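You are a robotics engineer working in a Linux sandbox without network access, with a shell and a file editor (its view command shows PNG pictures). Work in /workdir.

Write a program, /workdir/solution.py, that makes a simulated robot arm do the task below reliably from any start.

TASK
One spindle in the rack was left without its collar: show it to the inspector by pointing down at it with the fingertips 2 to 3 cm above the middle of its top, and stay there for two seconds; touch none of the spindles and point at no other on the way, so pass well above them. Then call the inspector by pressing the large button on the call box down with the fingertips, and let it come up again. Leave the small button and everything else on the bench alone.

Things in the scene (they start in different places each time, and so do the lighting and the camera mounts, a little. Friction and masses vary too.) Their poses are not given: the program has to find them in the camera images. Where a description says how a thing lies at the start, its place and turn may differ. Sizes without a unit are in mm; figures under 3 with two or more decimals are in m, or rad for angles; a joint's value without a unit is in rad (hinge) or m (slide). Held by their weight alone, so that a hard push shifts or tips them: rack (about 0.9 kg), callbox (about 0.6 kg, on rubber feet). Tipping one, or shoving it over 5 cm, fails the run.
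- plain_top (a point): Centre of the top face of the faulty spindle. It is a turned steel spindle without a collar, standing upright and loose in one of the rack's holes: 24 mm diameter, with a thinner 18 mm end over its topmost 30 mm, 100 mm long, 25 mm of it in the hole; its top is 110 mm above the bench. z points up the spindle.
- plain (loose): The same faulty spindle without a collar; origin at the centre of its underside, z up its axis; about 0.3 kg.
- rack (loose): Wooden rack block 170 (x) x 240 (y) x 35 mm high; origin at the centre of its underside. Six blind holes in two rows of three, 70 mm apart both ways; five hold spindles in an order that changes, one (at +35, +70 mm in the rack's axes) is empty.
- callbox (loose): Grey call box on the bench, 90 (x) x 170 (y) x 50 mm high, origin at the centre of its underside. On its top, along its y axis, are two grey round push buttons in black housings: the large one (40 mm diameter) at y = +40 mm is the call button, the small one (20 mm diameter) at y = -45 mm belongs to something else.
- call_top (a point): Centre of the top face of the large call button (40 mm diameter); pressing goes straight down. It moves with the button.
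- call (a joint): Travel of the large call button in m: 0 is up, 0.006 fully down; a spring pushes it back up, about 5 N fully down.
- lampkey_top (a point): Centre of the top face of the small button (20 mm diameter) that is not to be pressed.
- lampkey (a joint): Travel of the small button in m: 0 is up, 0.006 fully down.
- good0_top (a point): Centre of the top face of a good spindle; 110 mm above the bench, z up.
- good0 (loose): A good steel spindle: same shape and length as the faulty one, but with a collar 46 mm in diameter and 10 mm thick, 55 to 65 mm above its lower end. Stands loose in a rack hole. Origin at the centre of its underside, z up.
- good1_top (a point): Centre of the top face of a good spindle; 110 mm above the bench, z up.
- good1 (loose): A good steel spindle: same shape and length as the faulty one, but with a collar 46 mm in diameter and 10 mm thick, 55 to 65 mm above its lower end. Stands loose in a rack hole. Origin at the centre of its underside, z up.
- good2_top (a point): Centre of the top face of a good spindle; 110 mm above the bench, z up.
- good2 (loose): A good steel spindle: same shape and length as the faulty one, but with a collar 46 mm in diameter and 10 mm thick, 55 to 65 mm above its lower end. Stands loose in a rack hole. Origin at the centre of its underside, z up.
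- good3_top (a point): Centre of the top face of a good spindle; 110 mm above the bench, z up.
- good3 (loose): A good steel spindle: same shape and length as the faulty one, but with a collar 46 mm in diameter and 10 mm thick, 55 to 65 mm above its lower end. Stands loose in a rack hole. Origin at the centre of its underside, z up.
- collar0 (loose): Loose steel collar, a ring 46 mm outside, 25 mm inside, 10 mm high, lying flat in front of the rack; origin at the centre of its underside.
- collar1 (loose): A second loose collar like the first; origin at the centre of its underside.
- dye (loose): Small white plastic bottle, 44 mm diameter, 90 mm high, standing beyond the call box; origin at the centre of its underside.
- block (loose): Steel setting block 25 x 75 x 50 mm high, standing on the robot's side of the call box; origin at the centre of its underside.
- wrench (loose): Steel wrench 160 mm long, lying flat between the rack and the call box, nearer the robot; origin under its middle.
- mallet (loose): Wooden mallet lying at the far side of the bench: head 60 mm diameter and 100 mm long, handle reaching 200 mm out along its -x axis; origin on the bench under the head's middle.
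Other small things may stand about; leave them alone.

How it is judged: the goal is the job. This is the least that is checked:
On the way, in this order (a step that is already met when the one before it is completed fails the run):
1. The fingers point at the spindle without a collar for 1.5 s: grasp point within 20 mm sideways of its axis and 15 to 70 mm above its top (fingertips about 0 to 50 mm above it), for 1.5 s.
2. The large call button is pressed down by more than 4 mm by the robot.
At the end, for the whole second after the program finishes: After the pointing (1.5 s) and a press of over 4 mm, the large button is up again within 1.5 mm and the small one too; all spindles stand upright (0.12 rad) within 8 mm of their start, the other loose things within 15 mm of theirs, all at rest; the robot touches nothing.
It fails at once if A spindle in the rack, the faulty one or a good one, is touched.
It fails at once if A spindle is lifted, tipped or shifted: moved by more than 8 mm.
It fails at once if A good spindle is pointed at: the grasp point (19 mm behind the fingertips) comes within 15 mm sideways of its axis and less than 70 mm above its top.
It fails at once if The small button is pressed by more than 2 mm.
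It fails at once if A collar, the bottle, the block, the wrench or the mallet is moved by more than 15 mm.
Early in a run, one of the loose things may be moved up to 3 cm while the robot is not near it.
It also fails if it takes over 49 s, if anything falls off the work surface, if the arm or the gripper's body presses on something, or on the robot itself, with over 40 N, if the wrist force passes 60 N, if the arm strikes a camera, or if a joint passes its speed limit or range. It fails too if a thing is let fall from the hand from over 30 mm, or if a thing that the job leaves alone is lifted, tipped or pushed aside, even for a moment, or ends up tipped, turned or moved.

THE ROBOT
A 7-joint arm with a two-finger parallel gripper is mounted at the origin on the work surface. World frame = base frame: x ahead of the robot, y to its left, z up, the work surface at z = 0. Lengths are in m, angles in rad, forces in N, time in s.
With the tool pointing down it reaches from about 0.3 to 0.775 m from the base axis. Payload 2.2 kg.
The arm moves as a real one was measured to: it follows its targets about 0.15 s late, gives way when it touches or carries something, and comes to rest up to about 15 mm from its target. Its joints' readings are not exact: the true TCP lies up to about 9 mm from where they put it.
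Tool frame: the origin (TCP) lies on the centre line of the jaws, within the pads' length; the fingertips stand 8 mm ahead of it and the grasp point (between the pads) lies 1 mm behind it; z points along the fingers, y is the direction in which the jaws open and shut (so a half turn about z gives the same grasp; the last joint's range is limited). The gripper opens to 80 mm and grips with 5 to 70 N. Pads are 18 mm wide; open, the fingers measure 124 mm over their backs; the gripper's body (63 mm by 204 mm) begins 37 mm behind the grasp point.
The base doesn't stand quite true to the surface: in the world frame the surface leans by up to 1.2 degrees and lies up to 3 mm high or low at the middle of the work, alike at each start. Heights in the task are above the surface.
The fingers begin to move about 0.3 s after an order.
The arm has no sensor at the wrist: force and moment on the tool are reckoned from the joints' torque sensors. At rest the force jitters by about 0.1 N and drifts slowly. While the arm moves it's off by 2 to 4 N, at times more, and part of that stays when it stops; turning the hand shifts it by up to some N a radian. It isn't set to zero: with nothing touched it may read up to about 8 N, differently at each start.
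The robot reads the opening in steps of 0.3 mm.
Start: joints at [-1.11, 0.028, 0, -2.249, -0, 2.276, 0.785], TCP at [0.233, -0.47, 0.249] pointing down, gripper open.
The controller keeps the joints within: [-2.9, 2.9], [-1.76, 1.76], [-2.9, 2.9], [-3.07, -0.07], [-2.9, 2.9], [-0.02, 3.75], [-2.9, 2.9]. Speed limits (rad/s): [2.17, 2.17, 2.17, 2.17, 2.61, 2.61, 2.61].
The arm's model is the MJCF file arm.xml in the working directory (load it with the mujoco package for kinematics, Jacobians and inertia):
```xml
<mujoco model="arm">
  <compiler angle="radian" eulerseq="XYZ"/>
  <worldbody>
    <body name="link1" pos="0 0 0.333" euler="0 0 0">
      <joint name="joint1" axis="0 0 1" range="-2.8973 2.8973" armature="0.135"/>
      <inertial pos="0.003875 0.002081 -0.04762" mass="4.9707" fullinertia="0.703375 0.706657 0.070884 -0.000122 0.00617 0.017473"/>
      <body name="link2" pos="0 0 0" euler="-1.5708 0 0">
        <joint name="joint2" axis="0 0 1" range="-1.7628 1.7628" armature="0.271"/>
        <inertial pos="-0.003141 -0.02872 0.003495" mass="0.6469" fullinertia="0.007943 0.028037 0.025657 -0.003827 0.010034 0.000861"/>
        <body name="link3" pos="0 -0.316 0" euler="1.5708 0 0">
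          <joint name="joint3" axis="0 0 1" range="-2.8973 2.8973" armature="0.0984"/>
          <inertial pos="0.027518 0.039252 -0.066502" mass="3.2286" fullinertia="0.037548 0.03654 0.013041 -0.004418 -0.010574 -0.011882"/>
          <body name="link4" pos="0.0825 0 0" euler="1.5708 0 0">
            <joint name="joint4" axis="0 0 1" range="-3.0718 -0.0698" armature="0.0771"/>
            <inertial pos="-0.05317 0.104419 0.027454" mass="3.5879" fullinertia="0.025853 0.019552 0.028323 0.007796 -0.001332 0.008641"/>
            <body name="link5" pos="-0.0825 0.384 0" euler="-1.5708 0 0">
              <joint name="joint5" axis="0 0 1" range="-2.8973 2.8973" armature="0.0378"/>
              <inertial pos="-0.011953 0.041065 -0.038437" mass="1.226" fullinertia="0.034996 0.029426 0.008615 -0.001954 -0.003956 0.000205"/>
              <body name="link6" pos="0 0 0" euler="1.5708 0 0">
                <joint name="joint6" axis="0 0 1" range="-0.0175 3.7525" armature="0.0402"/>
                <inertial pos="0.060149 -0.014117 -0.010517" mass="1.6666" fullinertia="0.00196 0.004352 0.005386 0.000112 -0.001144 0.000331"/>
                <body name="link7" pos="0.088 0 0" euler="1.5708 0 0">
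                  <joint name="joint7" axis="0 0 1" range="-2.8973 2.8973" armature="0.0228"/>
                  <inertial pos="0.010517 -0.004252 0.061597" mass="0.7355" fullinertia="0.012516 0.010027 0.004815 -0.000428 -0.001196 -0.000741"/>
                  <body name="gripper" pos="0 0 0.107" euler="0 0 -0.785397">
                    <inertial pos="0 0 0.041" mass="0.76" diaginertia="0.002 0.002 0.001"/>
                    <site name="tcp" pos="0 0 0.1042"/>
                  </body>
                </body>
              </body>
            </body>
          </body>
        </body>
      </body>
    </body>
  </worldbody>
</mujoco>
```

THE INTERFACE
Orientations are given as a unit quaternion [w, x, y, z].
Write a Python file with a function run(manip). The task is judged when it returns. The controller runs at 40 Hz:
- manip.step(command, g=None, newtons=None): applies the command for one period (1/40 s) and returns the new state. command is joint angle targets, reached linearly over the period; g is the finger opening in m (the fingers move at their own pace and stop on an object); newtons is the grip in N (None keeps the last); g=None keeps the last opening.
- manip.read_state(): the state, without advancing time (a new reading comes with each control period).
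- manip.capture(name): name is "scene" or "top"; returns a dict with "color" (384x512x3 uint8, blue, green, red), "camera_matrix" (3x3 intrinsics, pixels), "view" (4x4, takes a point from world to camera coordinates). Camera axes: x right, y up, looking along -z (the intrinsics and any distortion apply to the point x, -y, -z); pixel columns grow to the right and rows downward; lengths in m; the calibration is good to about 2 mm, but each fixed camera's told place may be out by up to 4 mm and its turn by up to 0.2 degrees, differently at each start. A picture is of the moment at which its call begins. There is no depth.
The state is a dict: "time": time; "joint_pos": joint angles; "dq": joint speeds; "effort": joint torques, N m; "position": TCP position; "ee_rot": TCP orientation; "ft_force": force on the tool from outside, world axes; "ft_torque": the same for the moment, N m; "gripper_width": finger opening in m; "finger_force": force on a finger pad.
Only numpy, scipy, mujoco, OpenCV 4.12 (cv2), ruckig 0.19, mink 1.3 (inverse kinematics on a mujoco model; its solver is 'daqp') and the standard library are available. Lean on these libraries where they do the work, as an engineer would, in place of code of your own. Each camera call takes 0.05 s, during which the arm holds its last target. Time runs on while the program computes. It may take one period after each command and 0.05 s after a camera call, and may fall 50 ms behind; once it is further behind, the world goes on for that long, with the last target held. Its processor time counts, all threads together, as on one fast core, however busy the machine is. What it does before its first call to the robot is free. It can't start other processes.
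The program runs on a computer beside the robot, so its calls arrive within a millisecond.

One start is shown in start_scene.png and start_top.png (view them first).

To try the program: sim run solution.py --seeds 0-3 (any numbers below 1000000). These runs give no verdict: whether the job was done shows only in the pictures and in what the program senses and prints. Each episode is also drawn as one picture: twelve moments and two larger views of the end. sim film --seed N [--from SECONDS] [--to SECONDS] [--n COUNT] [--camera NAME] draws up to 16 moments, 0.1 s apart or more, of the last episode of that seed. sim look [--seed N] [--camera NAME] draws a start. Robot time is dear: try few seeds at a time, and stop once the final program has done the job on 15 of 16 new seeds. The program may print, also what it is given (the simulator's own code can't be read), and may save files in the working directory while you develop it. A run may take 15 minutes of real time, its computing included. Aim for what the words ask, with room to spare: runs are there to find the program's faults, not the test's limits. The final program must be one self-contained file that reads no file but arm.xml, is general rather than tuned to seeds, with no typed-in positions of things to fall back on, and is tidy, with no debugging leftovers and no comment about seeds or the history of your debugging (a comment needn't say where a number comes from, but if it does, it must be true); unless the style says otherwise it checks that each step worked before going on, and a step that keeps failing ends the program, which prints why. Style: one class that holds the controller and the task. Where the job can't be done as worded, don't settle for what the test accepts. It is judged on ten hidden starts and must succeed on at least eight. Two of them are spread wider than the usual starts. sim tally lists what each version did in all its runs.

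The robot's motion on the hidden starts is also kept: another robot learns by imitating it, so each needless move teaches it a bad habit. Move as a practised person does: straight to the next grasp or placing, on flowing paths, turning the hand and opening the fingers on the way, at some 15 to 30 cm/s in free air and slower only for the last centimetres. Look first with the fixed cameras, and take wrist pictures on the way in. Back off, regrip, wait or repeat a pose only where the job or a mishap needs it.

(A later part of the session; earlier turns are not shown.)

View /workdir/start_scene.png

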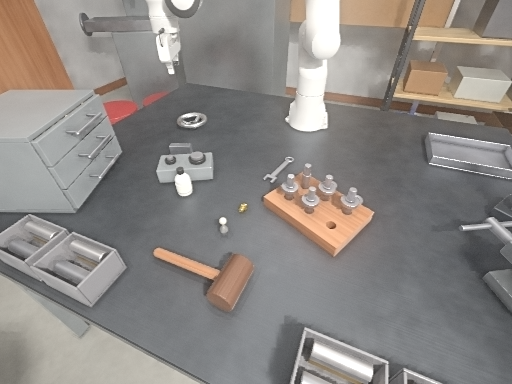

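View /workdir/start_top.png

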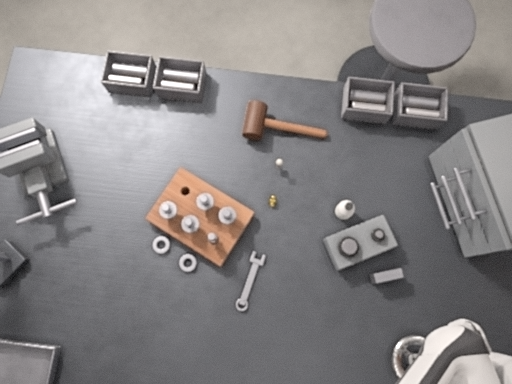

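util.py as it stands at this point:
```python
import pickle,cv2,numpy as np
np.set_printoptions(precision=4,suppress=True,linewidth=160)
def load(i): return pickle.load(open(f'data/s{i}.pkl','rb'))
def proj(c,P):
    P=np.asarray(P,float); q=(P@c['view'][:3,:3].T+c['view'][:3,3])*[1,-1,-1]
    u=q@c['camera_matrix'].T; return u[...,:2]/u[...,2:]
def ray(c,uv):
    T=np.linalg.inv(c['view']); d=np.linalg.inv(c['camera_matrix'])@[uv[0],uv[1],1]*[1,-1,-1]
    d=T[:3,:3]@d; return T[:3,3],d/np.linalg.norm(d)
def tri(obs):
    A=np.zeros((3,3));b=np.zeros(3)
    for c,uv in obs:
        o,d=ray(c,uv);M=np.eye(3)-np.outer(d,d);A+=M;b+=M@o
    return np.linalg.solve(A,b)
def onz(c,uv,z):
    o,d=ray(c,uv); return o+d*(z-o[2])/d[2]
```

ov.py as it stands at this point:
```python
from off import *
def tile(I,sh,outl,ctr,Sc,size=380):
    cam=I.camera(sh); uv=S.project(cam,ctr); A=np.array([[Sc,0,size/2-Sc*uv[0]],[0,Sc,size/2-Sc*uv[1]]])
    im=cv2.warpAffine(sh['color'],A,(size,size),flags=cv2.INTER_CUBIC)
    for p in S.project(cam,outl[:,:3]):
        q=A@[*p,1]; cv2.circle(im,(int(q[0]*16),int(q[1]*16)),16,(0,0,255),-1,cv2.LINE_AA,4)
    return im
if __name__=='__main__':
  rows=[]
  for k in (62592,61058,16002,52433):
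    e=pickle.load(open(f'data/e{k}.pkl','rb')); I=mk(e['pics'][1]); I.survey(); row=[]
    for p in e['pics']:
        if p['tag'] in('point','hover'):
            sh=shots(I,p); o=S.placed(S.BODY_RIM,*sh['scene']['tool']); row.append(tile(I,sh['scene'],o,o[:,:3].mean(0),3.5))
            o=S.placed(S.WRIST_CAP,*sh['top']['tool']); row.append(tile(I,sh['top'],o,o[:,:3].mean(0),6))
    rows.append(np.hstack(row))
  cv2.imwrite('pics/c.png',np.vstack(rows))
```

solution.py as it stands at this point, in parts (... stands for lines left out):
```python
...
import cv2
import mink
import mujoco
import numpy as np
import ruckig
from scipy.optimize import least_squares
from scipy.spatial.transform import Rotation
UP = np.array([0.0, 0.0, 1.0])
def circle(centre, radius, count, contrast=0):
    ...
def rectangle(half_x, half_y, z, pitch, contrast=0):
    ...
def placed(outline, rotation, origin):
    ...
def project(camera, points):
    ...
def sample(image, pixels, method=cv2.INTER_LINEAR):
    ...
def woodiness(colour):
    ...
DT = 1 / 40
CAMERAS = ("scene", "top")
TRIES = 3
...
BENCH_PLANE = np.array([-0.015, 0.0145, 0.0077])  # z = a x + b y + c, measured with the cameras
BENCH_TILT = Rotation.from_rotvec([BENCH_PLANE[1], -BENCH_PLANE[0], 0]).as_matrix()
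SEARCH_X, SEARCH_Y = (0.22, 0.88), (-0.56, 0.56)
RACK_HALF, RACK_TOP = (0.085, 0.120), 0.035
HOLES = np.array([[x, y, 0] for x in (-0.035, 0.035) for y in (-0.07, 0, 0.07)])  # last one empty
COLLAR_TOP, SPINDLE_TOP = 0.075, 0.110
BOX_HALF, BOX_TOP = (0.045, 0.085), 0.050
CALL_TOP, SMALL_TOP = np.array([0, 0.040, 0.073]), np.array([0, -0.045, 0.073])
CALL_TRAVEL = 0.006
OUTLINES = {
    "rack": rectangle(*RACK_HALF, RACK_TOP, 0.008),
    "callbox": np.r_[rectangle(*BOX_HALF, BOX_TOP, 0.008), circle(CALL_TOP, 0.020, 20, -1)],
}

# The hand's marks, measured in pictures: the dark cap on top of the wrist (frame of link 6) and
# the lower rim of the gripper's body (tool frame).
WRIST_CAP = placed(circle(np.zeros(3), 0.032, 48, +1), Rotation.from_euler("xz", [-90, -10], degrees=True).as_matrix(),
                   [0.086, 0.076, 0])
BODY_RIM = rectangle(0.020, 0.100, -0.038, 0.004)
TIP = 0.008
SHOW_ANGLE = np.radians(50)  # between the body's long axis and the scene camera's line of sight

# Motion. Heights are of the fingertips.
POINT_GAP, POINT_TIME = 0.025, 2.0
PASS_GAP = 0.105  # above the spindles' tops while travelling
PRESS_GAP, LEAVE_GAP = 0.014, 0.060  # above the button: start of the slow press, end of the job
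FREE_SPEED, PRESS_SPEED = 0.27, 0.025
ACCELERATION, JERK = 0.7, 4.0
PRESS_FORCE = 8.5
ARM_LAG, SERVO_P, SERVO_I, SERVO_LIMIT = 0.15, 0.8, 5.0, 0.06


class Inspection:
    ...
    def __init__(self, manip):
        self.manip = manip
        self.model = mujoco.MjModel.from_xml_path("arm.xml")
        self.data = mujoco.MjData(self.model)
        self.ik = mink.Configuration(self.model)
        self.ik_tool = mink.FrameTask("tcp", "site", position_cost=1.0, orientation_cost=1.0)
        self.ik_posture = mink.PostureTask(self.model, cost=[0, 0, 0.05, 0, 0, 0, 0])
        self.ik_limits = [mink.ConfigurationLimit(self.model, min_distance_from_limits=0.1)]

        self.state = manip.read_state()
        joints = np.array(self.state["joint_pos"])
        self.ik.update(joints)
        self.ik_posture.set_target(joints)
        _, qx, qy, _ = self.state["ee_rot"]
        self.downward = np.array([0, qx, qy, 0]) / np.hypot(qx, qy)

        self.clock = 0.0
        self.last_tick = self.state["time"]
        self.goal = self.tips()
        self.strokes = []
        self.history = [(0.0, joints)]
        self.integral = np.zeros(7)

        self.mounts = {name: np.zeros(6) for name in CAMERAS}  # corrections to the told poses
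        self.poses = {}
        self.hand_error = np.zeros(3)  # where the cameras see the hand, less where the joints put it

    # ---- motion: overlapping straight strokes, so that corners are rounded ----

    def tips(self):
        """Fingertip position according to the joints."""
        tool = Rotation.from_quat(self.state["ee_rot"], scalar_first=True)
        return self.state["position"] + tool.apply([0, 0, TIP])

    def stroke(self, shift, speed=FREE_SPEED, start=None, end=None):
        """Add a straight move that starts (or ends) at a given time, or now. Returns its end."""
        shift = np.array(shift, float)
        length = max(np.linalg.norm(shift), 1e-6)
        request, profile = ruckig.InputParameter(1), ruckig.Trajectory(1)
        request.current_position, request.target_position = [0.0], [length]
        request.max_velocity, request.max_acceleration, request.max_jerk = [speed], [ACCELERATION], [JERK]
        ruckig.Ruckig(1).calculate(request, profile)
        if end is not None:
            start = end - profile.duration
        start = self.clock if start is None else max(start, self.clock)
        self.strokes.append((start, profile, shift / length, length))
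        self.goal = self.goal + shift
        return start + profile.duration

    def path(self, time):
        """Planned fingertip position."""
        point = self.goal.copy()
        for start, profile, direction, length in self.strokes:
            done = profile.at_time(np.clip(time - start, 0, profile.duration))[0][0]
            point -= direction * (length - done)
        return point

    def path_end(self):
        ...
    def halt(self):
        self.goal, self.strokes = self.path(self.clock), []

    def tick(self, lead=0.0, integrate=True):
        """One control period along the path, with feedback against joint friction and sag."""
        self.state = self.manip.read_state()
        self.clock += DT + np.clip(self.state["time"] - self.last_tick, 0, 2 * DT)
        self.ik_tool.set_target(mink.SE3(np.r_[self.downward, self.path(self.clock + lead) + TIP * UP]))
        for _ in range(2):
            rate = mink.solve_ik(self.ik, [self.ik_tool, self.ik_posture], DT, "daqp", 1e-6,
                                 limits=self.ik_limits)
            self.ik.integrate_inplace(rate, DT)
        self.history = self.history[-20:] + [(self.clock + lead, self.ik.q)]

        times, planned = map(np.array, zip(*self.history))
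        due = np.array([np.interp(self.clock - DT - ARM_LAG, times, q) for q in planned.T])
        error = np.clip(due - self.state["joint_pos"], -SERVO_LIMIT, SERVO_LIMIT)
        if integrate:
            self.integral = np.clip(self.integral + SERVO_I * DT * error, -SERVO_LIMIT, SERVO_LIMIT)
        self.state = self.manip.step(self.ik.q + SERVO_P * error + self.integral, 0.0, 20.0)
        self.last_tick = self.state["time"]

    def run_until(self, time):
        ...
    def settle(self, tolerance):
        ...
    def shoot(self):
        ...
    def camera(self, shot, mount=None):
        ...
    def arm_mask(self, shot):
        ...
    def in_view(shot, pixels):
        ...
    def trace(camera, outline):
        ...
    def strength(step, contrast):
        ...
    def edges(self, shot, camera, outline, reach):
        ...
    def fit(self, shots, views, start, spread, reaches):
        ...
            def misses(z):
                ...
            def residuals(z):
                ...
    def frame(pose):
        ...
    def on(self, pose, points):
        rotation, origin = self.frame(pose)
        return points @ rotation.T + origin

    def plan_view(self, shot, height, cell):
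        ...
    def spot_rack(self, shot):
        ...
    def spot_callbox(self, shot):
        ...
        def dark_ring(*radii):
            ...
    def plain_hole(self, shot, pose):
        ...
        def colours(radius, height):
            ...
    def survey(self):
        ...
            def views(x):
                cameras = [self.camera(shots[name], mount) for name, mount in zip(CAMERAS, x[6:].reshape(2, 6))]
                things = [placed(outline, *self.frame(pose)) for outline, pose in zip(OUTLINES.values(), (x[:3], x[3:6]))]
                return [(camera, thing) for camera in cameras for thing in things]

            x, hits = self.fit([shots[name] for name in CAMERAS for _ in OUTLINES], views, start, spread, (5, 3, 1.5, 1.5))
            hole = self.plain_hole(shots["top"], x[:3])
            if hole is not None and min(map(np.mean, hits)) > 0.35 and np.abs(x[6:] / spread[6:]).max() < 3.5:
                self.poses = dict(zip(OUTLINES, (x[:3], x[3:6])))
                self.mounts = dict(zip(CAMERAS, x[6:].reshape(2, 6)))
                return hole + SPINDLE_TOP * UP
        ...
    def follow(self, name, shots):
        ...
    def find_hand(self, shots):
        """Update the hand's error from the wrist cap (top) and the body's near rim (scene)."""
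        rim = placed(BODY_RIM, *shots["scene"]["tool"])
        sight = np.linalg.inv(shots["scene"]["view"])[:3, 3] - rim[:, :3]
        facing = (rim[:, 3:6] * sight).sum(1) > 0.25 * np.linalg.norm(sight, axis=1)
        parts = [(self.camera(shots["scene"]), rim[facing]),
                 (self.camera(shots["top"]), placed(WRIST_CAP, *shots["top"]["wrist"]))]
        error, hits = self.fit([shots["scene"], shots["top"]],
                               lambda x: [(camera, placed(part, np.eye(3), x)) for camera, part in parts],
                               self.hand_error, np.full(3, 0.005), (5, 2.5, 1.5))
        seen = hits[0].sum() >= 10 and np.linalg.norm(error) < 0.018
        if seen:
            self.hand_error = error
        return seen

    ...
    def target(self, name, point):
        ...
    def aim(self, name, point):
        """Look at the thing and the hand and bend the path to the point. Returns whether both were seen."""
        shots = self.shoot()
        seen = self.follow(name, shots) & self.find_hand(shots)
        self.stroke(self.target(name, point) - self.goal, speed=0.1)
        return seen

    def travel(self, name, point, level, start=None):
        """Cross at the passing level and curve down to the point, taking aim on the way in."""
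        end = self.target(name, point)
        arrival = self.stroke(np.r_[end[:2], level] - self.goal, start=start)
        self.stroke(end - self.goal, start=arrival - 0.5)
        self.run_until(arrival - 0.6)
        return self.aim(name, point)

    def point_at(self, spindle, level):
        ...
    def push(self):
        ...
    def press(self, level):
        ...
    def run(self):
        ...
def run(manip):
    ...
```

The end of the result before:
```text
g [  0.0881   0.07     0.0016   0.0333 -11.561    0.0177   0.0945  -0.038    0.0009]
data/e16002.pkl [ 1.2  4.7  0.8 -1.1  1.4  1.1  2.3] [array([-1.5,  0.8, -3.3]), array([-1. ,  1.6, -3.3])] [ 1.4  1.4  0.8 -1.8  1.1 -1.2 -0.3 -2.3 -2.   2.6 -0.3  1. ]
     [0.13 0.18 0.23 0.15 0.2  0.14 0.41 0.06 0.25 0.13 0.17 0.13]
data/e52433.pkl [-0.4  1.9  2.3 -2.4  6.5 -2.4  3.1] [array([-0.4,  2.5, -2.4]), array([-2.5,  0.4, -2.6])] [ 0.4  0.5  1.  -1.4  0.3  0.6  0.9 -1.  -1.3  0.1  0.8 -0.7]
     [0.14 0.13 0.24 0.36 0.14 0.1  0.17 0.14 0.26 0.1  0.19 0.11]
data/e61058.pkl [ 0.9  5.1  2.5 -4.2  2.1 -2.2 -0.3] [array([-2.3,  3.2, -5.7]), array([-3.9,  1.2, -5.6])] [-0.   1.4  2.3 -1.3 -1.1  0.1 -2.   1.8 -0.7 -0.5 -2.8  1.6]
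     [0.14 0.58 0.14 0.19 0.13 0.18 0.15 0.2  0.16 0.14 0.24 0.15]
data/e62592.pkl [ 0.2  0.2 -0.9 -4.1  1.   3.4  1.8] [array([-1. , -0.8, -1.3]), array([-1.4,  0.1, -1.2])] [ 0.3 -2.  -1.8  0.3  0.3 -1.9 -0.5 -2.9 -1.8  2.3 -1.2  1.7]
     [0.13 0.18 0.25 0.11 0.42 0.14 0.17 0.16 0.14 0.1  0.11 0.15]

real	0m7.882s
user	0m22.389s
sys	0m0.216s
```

```bash
cd /workdir; python - <<'E'
s=open('solution.py').read()
def rep(a,b):
    global s
    assert s.count(a)==1,a
    s=s.replace(a,b)
rep('''WRIST_CAP = placed(circle(np.zeros(3), 0.032, 48, +1), Rotation.from_euler("xz", [-90, -10], degrees=True).as_matrix(),
                   [0.086, 0.076, 0])
BODY_RIM = rectangle(0.020, 0.100, -0.038, 0.004)''','''CAP_TURN = Rotation.from_euler("xz", [-90, -11.5], degrees=True).as_matrix()
WRIST_CAP = placed(circle(np.zeros(3), 0.0333, 48, +1), CAP_TURN, [0.088, 0.070, 0.001])
BODY_RIM = rectangle(0.018, 0.095, -0.038, 0.004)''')
rep('''        self.downward = np.array([0, qx, qy, 0]) / np.hypot(qx, qy)
''','''        self.heading = 2 * np.arctan(qy / qx) + np.pi / 2  # of the body's long axis, at the path's end
''')
rep('''def stroke(self, shift, speed=FREE_SPEED, start=None, end=None):
        """Add a straight move that starts (or ends) at a given time, or now. Returns its end."""
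        shift = np.array(shift, float)
        length = max(np.linalg.norm(shift), 1e-6)''','''def stroke(self, shift, speed=FREE_SPEED, start=0.0, turn=0.0):
        """Add a straight move, with a turn of the hand, from now or a later time. Returns its end."""
        length = max(np.linalg.norm(shift), abs(turn) * speed / TURN_SPEED, 1e-6)''')
rep('''        if end is not None:
            start = end - profile.duration
        start = self.clock if start is None else max(start, self.clock)
        self.strokes.append((start, profile, shift / length, length))
        self.goal = self.goal + shift
''','''        start = max(start, self.clock)
        self.strokes.append((start, profile, np.r_[shift, turn] / length, length))
        self.goal, self.heading = self.goal + shift, self.heading + turn
''')
rep('''        """Planned fingertip position."""
        point = self.goal.copy()''','''        """Planned fingertip position and heading."""
        point = np.r_[self.goal, self.heading]''')
rep("        return point\n","        return point[:3], point[3]\n")
rep("self.goal, self.strokes = self.path(self.clock), []","self.goal, self.heading = self.path(self.clock)\n        self.strokes = []")
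rep('''        self.ik_tool.set_target(mink.SE3(np.r_[self.downward, self.path(self.clock + lead) + TIP * UP]))
''','''        point, heading = self.path(self.clock + lead)
        half = (heading - np.pi / 2) / 2
        self.ik_tool.set_target(mink.SE3(np.r_[0, np.cos(half), np.sin(half), 0, point + TIP * UP]))
''')
rep("FREE_SPEED, PRESS_SPEED = 0.27, 0.025","FREE_SPEED, PRESS_SPEED, TURN_SPEED = 0.27, 0.025, 1.0")
rep('''    def travel(self, name, point, level, start=None):''','''    def heading_at(self, point):
        """Heading that shows the body's side to the scene camera and keeps the last joint in range."""
        x, y, _ = self.viewpoint - point
        heading = np.arctan2(y, x) - SHOW_ANGLE
        return heading if heading > np.arctan2(point[1], point[0]) - 0.25 else heading + 2 * SHOW_ANGLE

    def travel(self, name, point, level, start=0.0):''')
rep("- self.goal, start=start)","- self.goal, start=start, turn=self.heading_at(end) - self.heading)")
rep('''        sight = np.linalg.inv(shots["scene"]["view"])[:3, 3] - rim[:, :3]''','''        sight = self.viewpoint - rim[:, :3]''')
rep('''                return hole + SPINDLE''','''                self.viewpoint = np.linalg.inv(shots["scene"]["view"])[:3, 3]
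                return hole + SPINDLE''')
rep('''        self.poses = {}
''','''        self.viewpoint = None  # of the scene camera
        self.poses = {}
''')
open('solution.py','w').write(s)
E
cat > wrap.txt <<'E'

import pickle as _pk
def run(manip):
    np.set_printoptions(precision=1,suppress=True,linewidth=200)
    log=[];pics=[];ev=[]
    class W:
        def read_state(s): return manip.read_state()
        def step(s,c,*a):
            st=manip.step(c,*a); log.append((st,np.array(c),I.path(I.clock-ARM_LAG),I.hand_error.copy())); return st
        def capture(s,n):
            st=manip.read_state(); p=manip.capture(n)
            if n=='scene': pics.append(dict(tag='look',state=st,scene=p))
            else: pics[-1].update(state2=st,top=p)
            return p
    I=Inspection(W())
    def spy(n):
        f=getattr(I,n)
        def g(*a,**k):
            t=I.state['time']; old={k:v.copy() for k,v in I.poses.items()}; r=f(*a,**k); x=''
            if n=='find_hand': x=I.hand_error*1000
            if n=='follow': x=(a[0],(I.poses[a[0]]-old[a[0]])*1000)
            if n=='push':
                x=((I.tips()-I.target('callbox',CALL_TOP))*1000)
            if n=='survey': ev.append(r); x=r*1000
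            print(f"{t:.2f}-{I.state['time']:.2f} {n} {r if n!='survey' else ''} {x}"); return r
        setattr(I,n,g)
    for n in('survey','follow','find_hand','push'): spy(n)
    I.run()
    k=int(abs(pics[0]['top']['view'][0,3])*1e7)%100000; print('id',k)
    _pk.dump(dict(log=log,pics=pics,poses=I.poses,mounts=I.mounts,spindle=ev[:1]),open(f'data/r{k}.pkl','wb'))
E
cat solution.py wrap.txt > dbg.py; sim run dbg.py --seeds 4-7
```

```text
seed 4: ran (13.17 s, 0.07 s of it while the program computed)
  peaks (forces smoothed over 0.04 s; joint_speed as a share of its limit): {'wrist_N': 17.23, 'joint_speed': 0.35}
  printed:
    0.00-0.37 survey  [-35. -70. 110.]
    2.97-3.14 follow True ('rack', array([0., 0., 0.]))
    3.14-3.22 find_hand True [-1.7 -0.7  2.3]
    4.79-4.97 follow True ('rack', array([0., 0., 0.]))
    4.97-5.04 find_hand True [-2.7 -1.7  2.5]
    6.29-6.47 follow True ('callbox', array([0., 0., 0.]))
    8.69-8.87 follow True ('callbox', array([0., 0., 0.]))
    8.87-8.94 find_hand True [-1.1  0.2 -3.8]
    8.94-10.74 push True [-0.4  0.5 -6.7]
    id 35423
seed 5: ran (12.72 s, 0.07 s of it while the program computed)
  peaks (forces smoothed over 0.04 s; joint_speed as a share of its limit): {'wrist_N': 15.79, 'joint_speed': 0.5}
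  printed:
    0.00-0.38 survey  [ 35.   0. 110.]
    1.95-2.12 follow True ('rack', array([0., 0., 0.]))
    2.12-2.20 find_hand True [-1.9  3.7  1.8]
    3.30-3.48 follow True ('rack', array([-0.1,  7. ,  4.2]))
    3.48-3.55 find_hand True [-2.7  2.6  1.8]
    4.33-4.50 follow True ('rack', array([0., 0., 0.]))
    4.50-4.58 find_hand True [-2.8  2.7  2.1]
    5.83-6.00 follow True ('callbox', array([0., 0., 0.]))
    8.45-8.62 follow True ('callbox', array([0., 0., 0.]))
    8.62-8.70 find_hand True [-0.8 -0.4 -1.2]
    8.70-10.32 push True [-0.5  1.  -4.2]
    id 40412
seed 6: ran (13.11 s, 0.06 s of it while the program computed)
  peaks (forces smoothed over 0.04 s; joint_speed as a share of its limit): {'wrist_N': 14.95, 'joint_speed': 0.4}
  printed:
    0.00-0.36 survey  [-35.  70. 110.]
    3.21-3.38 follow True ('rack', array([0., 0., 0.]))
    3.38-3.46 find_hand True [ 0.4 -1.1  2.5]
    4.63-4.81 follow True ('rack', array([0., 0., 0.]))
    4.81-4.88 find_hand True [-0.3 -1.6  0.7]
    6.13-6.31 follow True ('callbox', array([0., 0., 0.]))
    8.78-8.96 follow True ('callbox', array([0., 0., 0.]))
    8.96-9.03 find_hand True [ 1.   0.9 -1.8]
    9.03-10.71 push True [ 0.3 -0.9 -5. ]
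    id 86217
seed 7: ran (10.24 s, 0.07 s of it while the program computed)
  peaks (forces smoothed over 0.04 s; joint_speed as a share of its limit): {'wrist_N': 12.85, 'joint_speed': 0.48}
  printed:
    0.00-0.37 survey  [ 35. -70. 110.]
    2.24-2.42 follow True ('rack', array([0., 0., 0.]))
    2.42-2.49 find_hand True [-2.1  0.2 -3.5]
    4.07-4.24 follow True ('rack', array([0., 0., 0.]))
    4.24-4.32 find_hand True [-2.2  1.  -3.9]
    5.79-5.97 follow True ('rack', array([0., 0., 0.]))
    5.97-6.04 find_hand True [-2.6 -0.7 -4.4]
    Stopped: the arm does not reach its target.
    id 81444
seed 4 drawn, picture: /workdir/pics/film_28_4.png
seed 5 drawn, picture: /workdir/pics/film_28_5.png
seed 6 drawn, picture: /workdir/pics/film_28_6.png
seed 7 drawn, picture: /workdir/pics/film_28_7.png
4 run
```

```bash
cd /workdir; cat > tr.py <<'E'
from util import *
import sys
e=pickle.load(open(f'data/r{sys.argv[1]}.pkl','rb'))
from scipy.spatial.transform import Rotation as Ro
a,b,n=float(sys.argv[2]),float(sys.argv[3]),int(sys.argv[4])
for s,c,(p,h),he in e['log'][::n]:
    tip=s['position']+Ro.from_quat(s['ee_rot'],scalar_first=True).apply([0,0,.008])
    if a<s['time']<b: print(round(s['time'],2),(p*1000).round(1),((tip-p)*1000).round(1),((c-s['joint_pos'])*1000).round(0),(s['dq']*1000).round(0),s['ft_force'][2].round(1))
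E
python tr.py 81444 2 10 4
cat > ov2.py <<'E'
from ov import *
import sys
rows=[]
for k in sys.argv[1:]:
    e=pickle.load(open(f'data/r{k}.pkl','rb')); I=mk(e['pics'][0]); I.survey(); row=[]
    p=e['pics'][2]; sh=shots(I,p); I.find_hand(sh)
    o=S.placed(S.OUTLINES['rack'],*I.frame(I.poses['rack']))
    R,t=sh['scene']['tool']; tip=t+R[:,2]*.008+I.hand_error; top=I.on(I.poses['rack'],e['spindle'][0])
    row.append(tile(I,sh['scene'],np.r_[o,S.placed(S.BODY_RIM,R,t+I.hand_error)],top,2.6))
    row.append(tile(I,sh['scene'],np.r_[S.placed(S.rectangle(.009,.009,.008,.006),R,t+I.hand_error),S.circle(top,.009,10)],(top+tip)/2,10))
    row.append(tile(I,sh['top'],o,o[:,:3].mean(0),3))
    R,t=sh['top']['wrist'];o=S.placed(S.WRIST_CAP,R,t+I.hand_error); row.append(tile(I,sh['top'],o,o[:,:3].mean(0),6))
    rows.append(np.hstack(row))
cv2.imwrite('pics/c.png',np.vstack(rows))
E
python ov2.py 35423 40412 86217 81444
```

View /workdir/pics/c.png

```text
2.09 [ 515.4 -264.8  218.4] [ 2.   7.7 -0.1] [ 39.  81. -15. 125.  -0. -74. 126.] [ 304.  258.    0.  434.   -0. -184.  700.] -0.1
2.24 [ 548.1 -241.   215.9] [-5.2 -7.6  4.4] [ 88. 116. -13. 152.  -0. -72. 170.] [ 240.  419.    4.  570.    0. -146.  644.] -0.1
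2.39 [ 579.9 -217.8  213.4] [-3.9 -5.8 -0.7] [ 75.  92. -16. 124.  -0. -64. 136.] [ 512.  499.   20.  539.    1. -100.  802.] 0.8
2.49 [ 597.1 -205.3  209.6] [ 2.2  8.2 -4.7] [ 21.  71. -17.  94.  -0. -48.  75.] [456. 454.   4. 496.   1. -67. 684.] 0.9
2.59 [ 608.7 -196.8  200.4] [ 5.2 12.5 -3.2] [-23.  54. -16.  48.  -0. -14.  16.] [ 66. 342. -34. 309.   0.  -1. 249.] 1.0
2.69 [ 614.8 -192.4  185.3] [-0.7 -3.1  1.4] [-18.  52.   6.  15.  -0.  34.  11.] [-146.  267. -154.   91.    3.    2.    2.] 2.9
2.79 [ 617.2 -191.4  168.7] [ -9.4 -17.5   2.4] [16. 51. 27. -2. -0. 94. 14.] [-114.  295.   14.   -2.    1.  203.   -3.] 2.6
2.89 [ 618.3 -191.4  153.2] [ -5.2 -10.8  -0.4] [ 29.  28.  14. -13.  -0.  94.  14.] [ 65. 353. 266.  -1.   0. 519.   1.] 0.8
2.99 [ 618.4 -191.5  141. ] [ 6.2 10.1 -4.5] [  8. -13. -25. -25.  -0.  44.   9.] [250. 252.  53.   2.   0. 381.  65.] -1.0
3.09 [ 618.4 -191.5  135.3] [ 9.3 15.7 -6.3] [-28. -44. -27. -37.  -1.  15.  -3.] [  16.   18. -158.   -8.    1.   25.    2.] -2.5
3.19 [ 618.4 -191.5  134.2] [ 4.1 -4.8 -2.5] [-27. -47.  14. -48.  -1.  17.  -8.] [-207.  -90. -209.   -4.    0.    4.   -3.] -0.5
3.29 [ 618.4 -191.5  134.2] [ -1.5 -22.6   2.9] [ 16. -35.  37. -53.  -1.  19.  -2.] [-185. -119.   83.  -95.   -1.    3.  -74.] 1.0
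3.39 [ 618.4 -191.5  134.2] [ -1.4 -10.3   3.4] [ 38. -18.   9. -37.  -1.  20.   2.] [  88.  -53.  330. -147.    2.   -0.   -1.] 0.2
3.49 [ 618.4 -191.5  134.2] [ 2.2 17.6 -0.5] [  9. -13. -39. -15.  -1.  22.   1.] [331.  -0.  -2. -89.   0.  -1.  28.] 0.6
3.59 [ 618.4 -191.5  134.2] [ 2.  21.7 -1.8] [-37. -11. -32.  -3.  -1.  23.  -4.] [  21.   -7. -263.    3.   -1.   37.   -3.] 0.6
3.69 [ 618.4 -191.5  134.2] [-4.2 -5.9 -0.3] [-32.  -8.  25.  -1.  -1.  16.  -5.] [-289.   -2. -229.   45.    1.   25.  -47.] -0.8
3.79 [ 618.4 -191.5  134.2] [ -9.  -26.    1.5] [25. -6. 45. -6. -1. 14. 10.] [-222.   -1.  171.   27.    0.    1.  -66.] -1.5
3.89 [ 618.4 -191.5  134.2] [-2.9 -8.7  1.7] [51. -4.  0. -6. -1. 13. 17.] [155.  -2. 391.  -0.   2.   0.   2.] 0.4
4.04 [ 618.4 -191.5  134.2] [ 8.3 29.6  1.7] [-28.  -2. -44.  -4.  -1.  12.  -9.] [ 258.   -2. -235.    1.    0.    3.   88.] -1.5
4.19 [ 618.4 -191.5  134.2] [-1.4 -4.   1.4] [-40.  -0.  36.  -2.  -1.  11. -15.] [-341.    6. -230.   -2.    0.    1. -128.] -0.3
4.29 [ 618.4 -191.5  134.2] [ -8.3 -23.9   0.7] [26. -0. 50. -1. -1. 10. 13.] [-276.   13.  252.   -1.   -2.    1. -101.] 0.6
4.39 [ 618.4 -191.5  134.2] [-1.9 -4.2  0. ] [56. -1. -9.  1. -1.  9. 23.] [178.   7. 403.   1.   2.  -3.  27.] -1.3
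4.49 [ 618.4 -191.5  134.2] [ 7.4 28.2  0.1] [  4.  -0. -60.   4.  -1.   7.   4.] [415.   0. -70.  -1.  -1.  -5. 195.] 0.3
4.59 [ 618.5 -192.1  134.5] [ 6.4 25.4 -0.5] [-59.   0. -29.   6.  -1.   5. -21.] [  -8.    1. -438.    1.   -1.   -1.    1.] -0.7
4.69 [ 618.5 -192.3  134.6] [ -5.2 -13.4  -0.3] [-42.   1.  50.   9.  -1.   3. -15.] [-479.    1. -169.    6.    0.    0. -233.] 0.7
4.79 [ 618.5 -192.3  134.6] [-11.8 -33.7   0.2] [45.  2. 55.  9. -1.  1. 28.] [-307.    1.  372.   10.    1.    0.  -86.] 1.9
4.89 [ 618.5 -192.3  134.6] [-1.5 -4.5  0.4] [ 76.   3. -24.   9.  -1.  -0.  38.] [311.  -1. 454.   3.  -1.  -1. 165.] 1.0
4.99 [ 618.5 -192.3  134.6] [10.1 35.7  0.6] [ -2.   4. -76.  10.  -1.  -2.  -6.] [ 566.    1. -176.   -2.   -2.    1.  298.] 0.7
5.09 [ 618.5 -192.3  134.6] [ 8.  27.8  0.4] [-87.   5. -19.  11.  -1.  -4. -43.] [ -34.    4. -581.    1.  -13.    4.   -7.] 0.6
5.19 [ 618.5 -192.3  134.6] [ -7.1 -21.9   0.6] [-54.   5.  76.  12.   1.  -5. -18.] [-696.    4.  -93.    6.    3.   -1. -412.] -0.1
5.29 [ 618.5 -192.3  134.6] [-15.2 -43.4  -0. ] [68.  5. 63. 13.  1. -7. 50.] [-403.    7.  571.   -1.    0.   -0.  -70.] 0.2
5.39 [ 618.5 -192.3  134.6] [-0.7 -2.6 -0.2] [107.   3. -49.  13.   2.  -9.  56.] [488.  15. 507.  19.  -1.   3. 376.] -0.6
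5.49 [ 618.5 -192.3  134.6] [13.6 47.2  0.3] [  -8.    2. -101.   10.    2.  -10.  -26.] [ 786.    1. -352.   12.   -4.   -3.  410.] -1.0
5.59 [ 618.5 -192.3  134.6] [10.  32.4  0. ] [-116.    1.   -8.    9.    3.  -12.  -75.] [ -69.    2. -769.   -0.  -23.    0. -110.] -1.2
5.69 [ 618.5 -192.3  134.6] [ -9.5 -31.2   0.6] [-69.   0. 108.   9.   6. -13. -18.] [-950.   -1.   11.    4.    6.    3. -656.] 0.4
5.89 [ 618.5 -192.3  134.6] [ -2.6 -11.   -0.1] [114.  -1. -72.   8.   5. -15.  67.] [575.   4. 504.   2.   2.  -2. 493.] 0.5
5.99 [ 618.5 -192.3  134.6] [11.8 39.3 -0.1] [   6.   -2. -117.    8.    5.  -17.  -33.] [ 873.    2. -539.    1.    1.    2.  444.] 0.7
6.09 [ 618.5 -192.3  134.6] [ 6.9 20.7 -0.2] [-116.   -3.    5.    7.    6.  -18.  -80.] [ -46.   -3. -796.   -1.    5.    2. -185.] -0.1
6.19 [ 618.5 -192.3  134.6] [-12.  -37.9   0.5] [-66.  -5. 110.   7.   7. -21. -12.] [-918.   -2.   93.   -1.   -3.    0. -625.] -0.2
6.29 [ 618.7 -191.7  134.8] [-18.2 -53.2  -0.5] [ 94.  -6.  66.   6.   7. -23.  78.] [-443.   -1.  793.    0.    8.    4.   -2.] 1.8
6.39 [ 619.  -190.6  135.1] [ 0.8 -0.9 -0.3] [118.  -7. -77.   5.   5. -25.  67.] [676.   1. 513.   4.  -0.  -2. 617.] 0.7
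6.49 [ 619.  -190.6  135.1] [14.7 50.8 -0.1] [ -15.   -9. -114.    3.    4.  -27.  -50.] [ 887.    5. -564.   -0.   -1.   -2.  405.] 1.8
6.59 [ 619.  -190.6  135.1] [ 9.1 27.6 -0.4] [-125.  -10.   10.    2.    5.  -29.  -95.] [-142.    2. -833.    1.  -17.    0. -292.] 2.5
6.69 [ 619.  -190.6  135.1] [-11.7 -38.5   0.3] [-65. -11. 116.   1.   6. -31.  -7.] [-1014.     2.   139.     0.    -5.    -8.  -742.] -0.7
6.79 [ 619.  -190.6  135.1] [-18.1 -52.5  -0.8] [106. -13.  61.   0.   6. -28.  93.] [-435.   -2.  837.    0.    2.  -42.    1.] -0.3
6.89 [ 619.  -190.6  135.1] [ 1.9  4.8 -0.2] [120. -14. -90.  -1.   3. -24.  70.] [757.  -4. 470.   6.  -5.   3. 727.] 0.0
6.99 [ 619.  -190.6  135.1] [15.1 55.1 -0.1] [ -24.  -15. -114.   -3.    2.  -24.  -62.] [ 898.    3. -648.    3.   -2.    5.  368.] 1.2
7.09 [ 619.  -190.6  135.1] [ 8.5 27.7 -0.3] [-127.  -16.   16.   -5.    4.  -23. -101.] [-198.    2. -838.    2.  -35.    3. -373.] -0.1
7.19 [ 619.  -190.6  135.1] [-12.7 -39.9   0.5] [-60. -17. 118.  -7.   7. -23.  -0.] [-1042.    -2.   188.     0.    -3.    -1.  -770.] 1.2
7.29 [ 619.  -190.6  135.1] [-17.6 -51.6  -0.4] [111. -19.  56.  -8.   7. -23.  99.] [-399.    1.  851.    1.   13.   -3.   17.] 1.2
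7.39 [ 619.  -190.6  135.1] [3.3 8.1 0.4] [120. -20. -96. -10.   3. -22.  68.] [805.  -1. 427.   4.  -3.   3. 773.] 1.1
7.49 [ 619.  -190.6  135.1] [15.5 56.6  0.2] [ -31.  -20. -112.  -11.    2.  -21.  -69.] [ 880.   -2. -682.    4.   -1.   -1.  330.] 1.0
7.59 [ 619.  -190.6  135.1] [ 8.2 26.1  0. ] [-128.  -21.   22.  -13.    5.  -21. -103.] [-245.    2. -837.    1.  -27.    2. -422.] 0.7
7.69 [ 619.  -190.6  135.1] [-13.4 -41.6   0.7] [-55. -22. 119. -14.   7. -20.   5.] [-1043.     3.   219.     1.    -1.     2.  -765.] 1.8
7.79 [ 619.  -190.6  135.1] [-17.3 -50.6  -0.2] [113. -23.  51. -16.   7. -19. 102.] [-358.    1.  860.   -3.   24.  -16.   29.] 0.2
7.89 [ 619.  -190.6  135.1] [ 4.  10.9  0.6] [ 118.  -24. -101.  -17.    3.  -17.   64.] [838.  -1. 383.  -0.  -1.  -2. 800.] 1.5
7.99 [ 619.  -190.6  135.1] [15.5 57.3  0.5] [ -38.  -24. -111.  -19.    2.  -16.  -73.] [ 861.   -8. -712.   -4.   -1.    1.  288.] 0.5
8.09 [ 619.  -190.6  135.1] [ 7.4 24.1  0.3] [-128.  -24.   27.  -19.    5.  -15. -103.] [-283.    1. -824.   -3.  -22.    3. -458.] -0.6
8.19 [ 619.  -190.6  135.1] [-14.3 -43.    0.8] [-49. -25. 119. -20.   7. -14.  10.] [-1049.     0.   263.    -2.     0.    -4.  -751.] 0.1
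8.29 [ 619.  -190.6  135.1] [-17.1 -49.2  -0. ] [116. -26.  46. -21.   8. -13. 103.] [-314.    2.  859.   -4.   33.   -0.   41.] -0.9
8.39 [ 619.  -190.6  135.1] [ 4.5 13.6  0.8] [ 117.  -26. -105.  -22.    2.  -12.   60.] [872.  -1. 333.  -1.   3.  -3. 818.] -1.2
8.49 [ 619.  -190.6  135.1] [15.2 57.6  0.4] [ -45.  -26. -107.  -23.    2.  -12.  -76.] [ 835.   -7. -732.  -15.   -3.    1.  249.] -0.1
8.59 [ 619.  -190.6  135.1] [ 5.9 21.8 -0. ] [-128.  -25.   33.  -20.    6.  -11. -102.] [-333.    2. -804.   -5.  -14.    2. -496.] 1.2
8.69 [ 619.  -190.6  135.1] [-15.6 -44.2   0.6] [-42. -25. 119. -19.   7. -10.  16.] [-1039.    -0.   296.    -2.     4.    -1.  -726.] 0.8
8.79 [ 619.  -190.6  135.1] [-17.2 -47.5  -0.2] [117. -25.  41. -19.   7.  -9. 104.] [-268.   -2.  864.    2.   37.    1.   65.] -1.4
8.89 [ 619.  -190.6  135.1] [ 4.6 16.4  0.7] [ 114.  -25. -109.  -19.    3.   -8.   55.] [898.  -5. 286.  -1.  -1.  -5. 824.] -0.5
```

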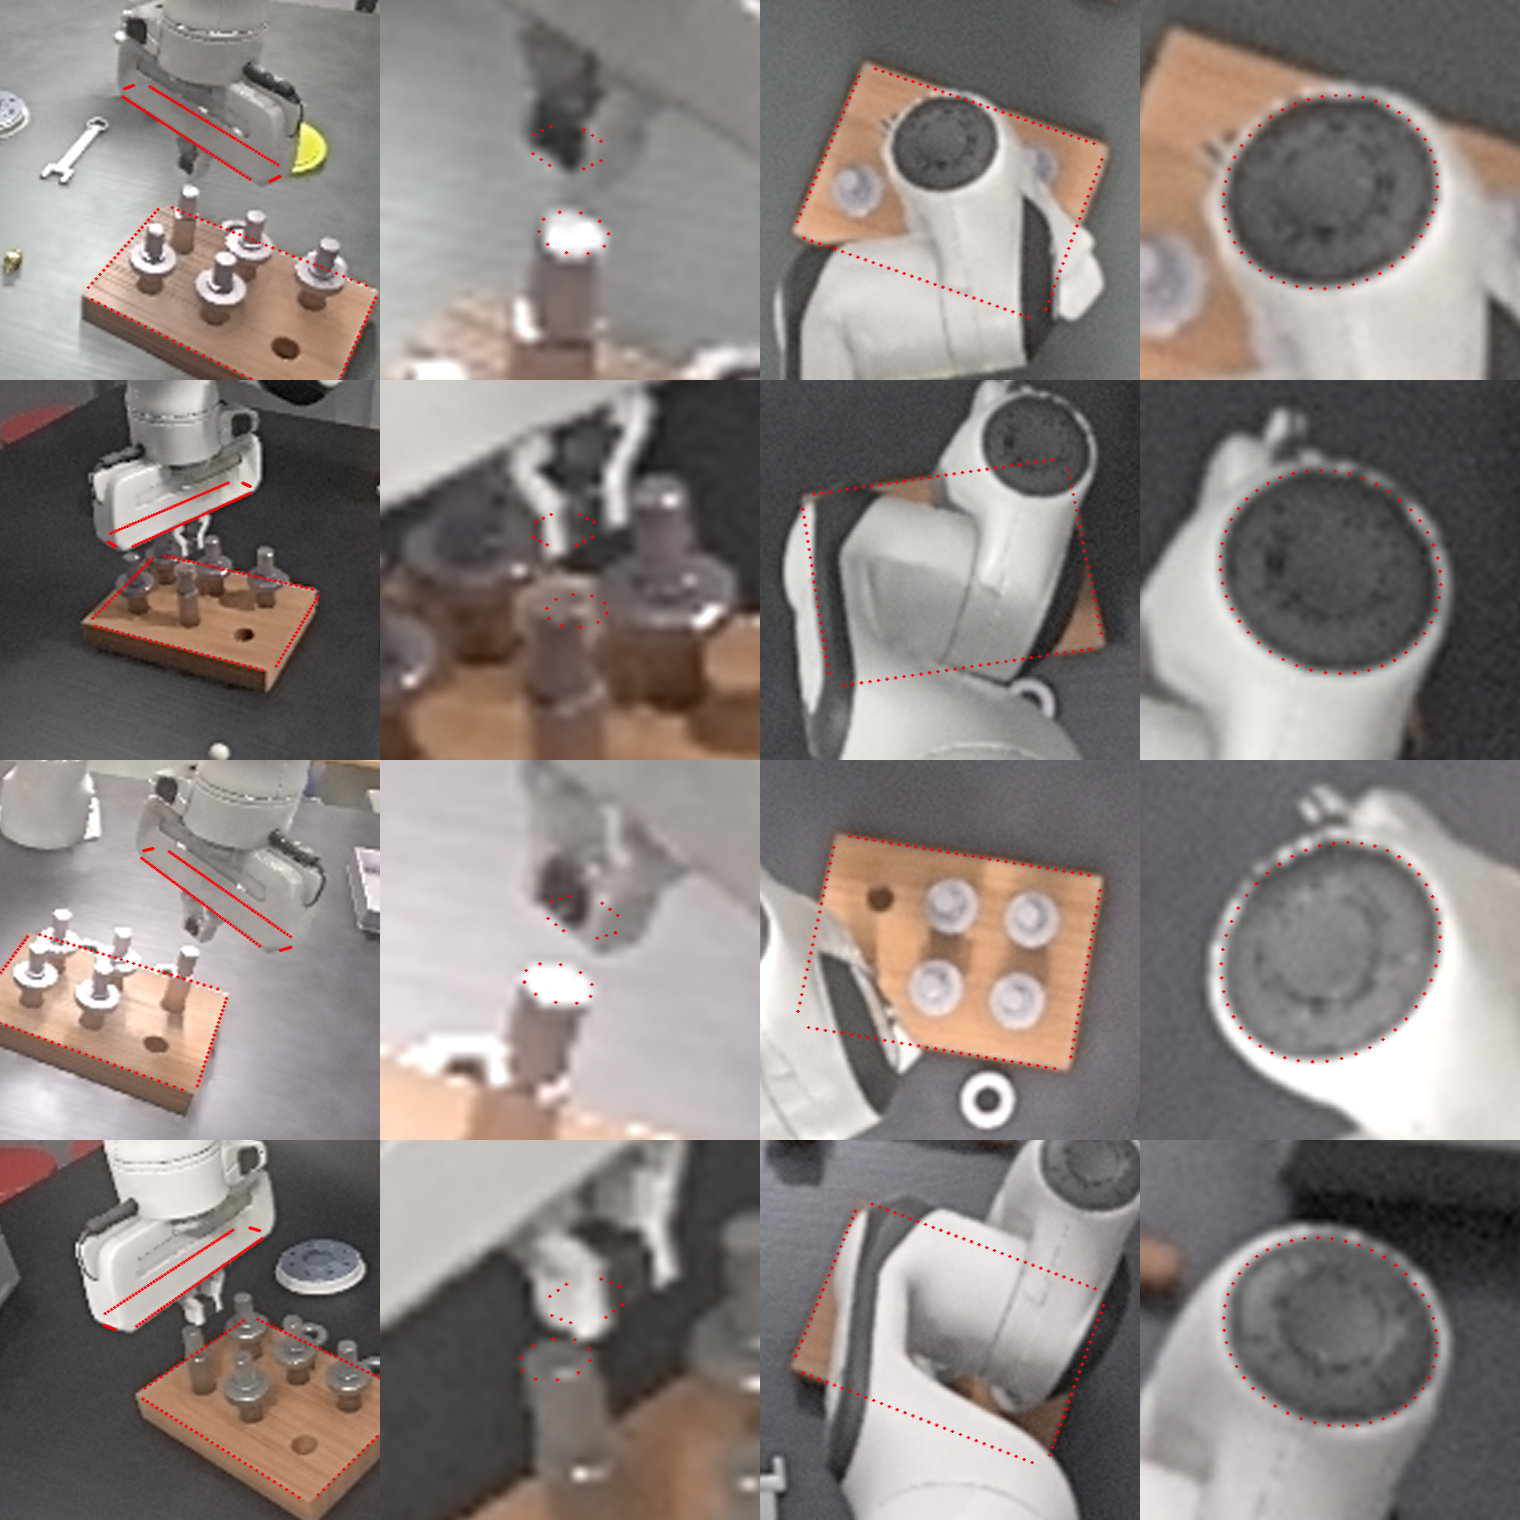

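```bash
cd /workdir; cat > ident.py <<'E'
from util import *
import mujoco,glob
from scipy.optimize import least_squares
M=mujoco.MjModel.from_xml_path('arm.xml');D=mujoco.MjData(M)
def runs():
    for f in sorted(glob.glob('data/e*.pkl')+glob.glob('data/r*.pkl')):
        e=pickle.load(open(f,'rb'));L=e['log']
        c=np.array([l[2]+l[3] if 'data/e' in f else l[1] for l in L])
        yield f,np.array([l[0]['time'] for l in L]),c,*[np.array([l[0][k] for l in L]) for k in('joint_pos','dq','effort','ft_force')]
if __name__=='__main__':
  R=[]
  for f,t,c,q,dq,ef,ft in runs():
    G=[];Js=[];Ma=[];ddq=np.gradient(dq,t,axis=0)
    for i in range(len(t)):
        D.qpos[:]=q[i];D.qvel[:]=dq[i];mujoco.mj_forward(M,D);G.append(D.qfrc_bias.copy())
        J=np.zeros((6,7));mujoco.mj_jacBody(M,D,J[:3],J[3:],M.body('gripper').id);Js.append(J)
        o=np.zeros(7);mujoco.mj_mulM(M,D,o,ddq[i]);Ma.append(o)
    ok=(ft[:,2]-ft[0,2]<3)&np.r_[True,np.diff(t)<.03]
    tt=np.ravel(np.c_[t-.025+1e-6,t]);cc=np.stack([np.r_[c[:1],c[:-1]],c],1).reshape(-1,7)
    R.append((t,tt,cc,q,dq,np.array(Ma),np.array(Js),ok))
  # K e - D dq = M a + friction ; fit with everything linear
  for d in (0,.02,.04,.06,.08,.1):
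    A=[];b=[]
    for t,tt,cc,q,dq,Ma,Js,ok in R:
        e=np.array([np.interp(t-d,tt,cc[:,j]) for j in range(7)]).T-q
        for i in np.where(ok)[0]:
            J=Js[i];Pp=J[:3].T@J[:3];Pr=J[3:].T@J[3:]
            a=np.c_[np.diag(e[i]),-np.diag(dq[i]),Pp@e[i],Pr@e[i],-Pp@dq[i],-Pr@dq[i],-np.diag(np.sign(dq[i])),np.eye(7)]
            m=abs(dq[i])>.03;A.append(a[m]);b.append(Ma[i][m])
    A=np.vstack(A);b=np.concatenate(b);s=np.linalg.lstsq(A,b)[0];print(d,(A@s-b).std(),b.std());print('  K',s[:7].round(1),'D',s[7:14].round(1),'X',s[14:18].round(1),'f',s[18:25].round(2),s[25:].round(2))
E
python ident.py
```

```text
0 0.9295472125680391 4.0351770677930165
  K [ 96.6  64.8 102.5  12.1  30.9   8.9  -1.3] D [19.2 12.7 -9.2  4.3  3.2  0.4 -0.1] X [161.   -1.5  -5.4  -0.9] f [ 1.69  1.51  1.65  0.66  0.58  0.13 -0.07] [-0.29  0.73  0.07  0.03 -0.1  -0.05 -0.02]
0.02 0.7877360019626989 4.0351770677930165
  K [96.3 65.6 92.  15.7 30.9 11.2 -0.4] D [17.1 12.1 -5.9  4.8  3.3  0.7  0. ] X [241.4   1.3   1.8  -0.3] f [1.6  1.53 1.4  0.71 0.6  0.24 0.02] [-0.26  0.93  0.05 -0.07 -0.13 -0.08 -0.02]
0.04 0.5968635597134836 4.0351770677930165
  K [87.4 60.9 78.2 20.1 27.  14.6  1.4] D [13.6 10.8 -2.1  5.3  2.8  1.   0.3] X [370.6   6.1  11.5   0.5] f [1.46 1.5  1.13 0.79 0.64 0.43 0.17] [-0.2   1.17  0.05 -0.22 -0.14 -0.12 -0.02]
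0.06 0.35463872211807795 4.0351770677930165
  K [64.7 46.2 59.9 23.5 22.3 19.8  4.4] D [8.5 8.5 2.2 5.4 2.1 1.5 0.6] X [573.6  12.1  24.7   1.4] f [1.21 1.38 0.85 0.88 0.7  0.68 0.34] [-0.09  1.46  0.08 -0.47 -0.15 -0.17 -0.04]
0.08 0.3598274506233172 4.0351770677930165
  K [32.2 17.  38.2 18.3 23.9 27.5  7.8] D [2.5 4.8 5.9 4.2 1.8 2.2 0.7] X [863.2  15.8  41.5   1.8] f [0.81 1.11 0.6  0.85 0.81 0.94 0.47] [ 0.07  1.76  0.2  -0.84 -0.18 -0.23 -0.05]
0.1 1.0536200512848723 4.0351770677930165
  K [ 27.  -18.2  25.7  -8.1  39.2  36.7   6. ] D [-1.   0.6  5.9  0.8  1.5  2.8  0.4] X [1146.3    9.5   54.6    1. ] f [0.5  0.73 0.54 0.54 0.89 1.05 0.3 ] [ 0.29  1.92  0.43 -1.22 -0.22 -0.25 -0.04]
```

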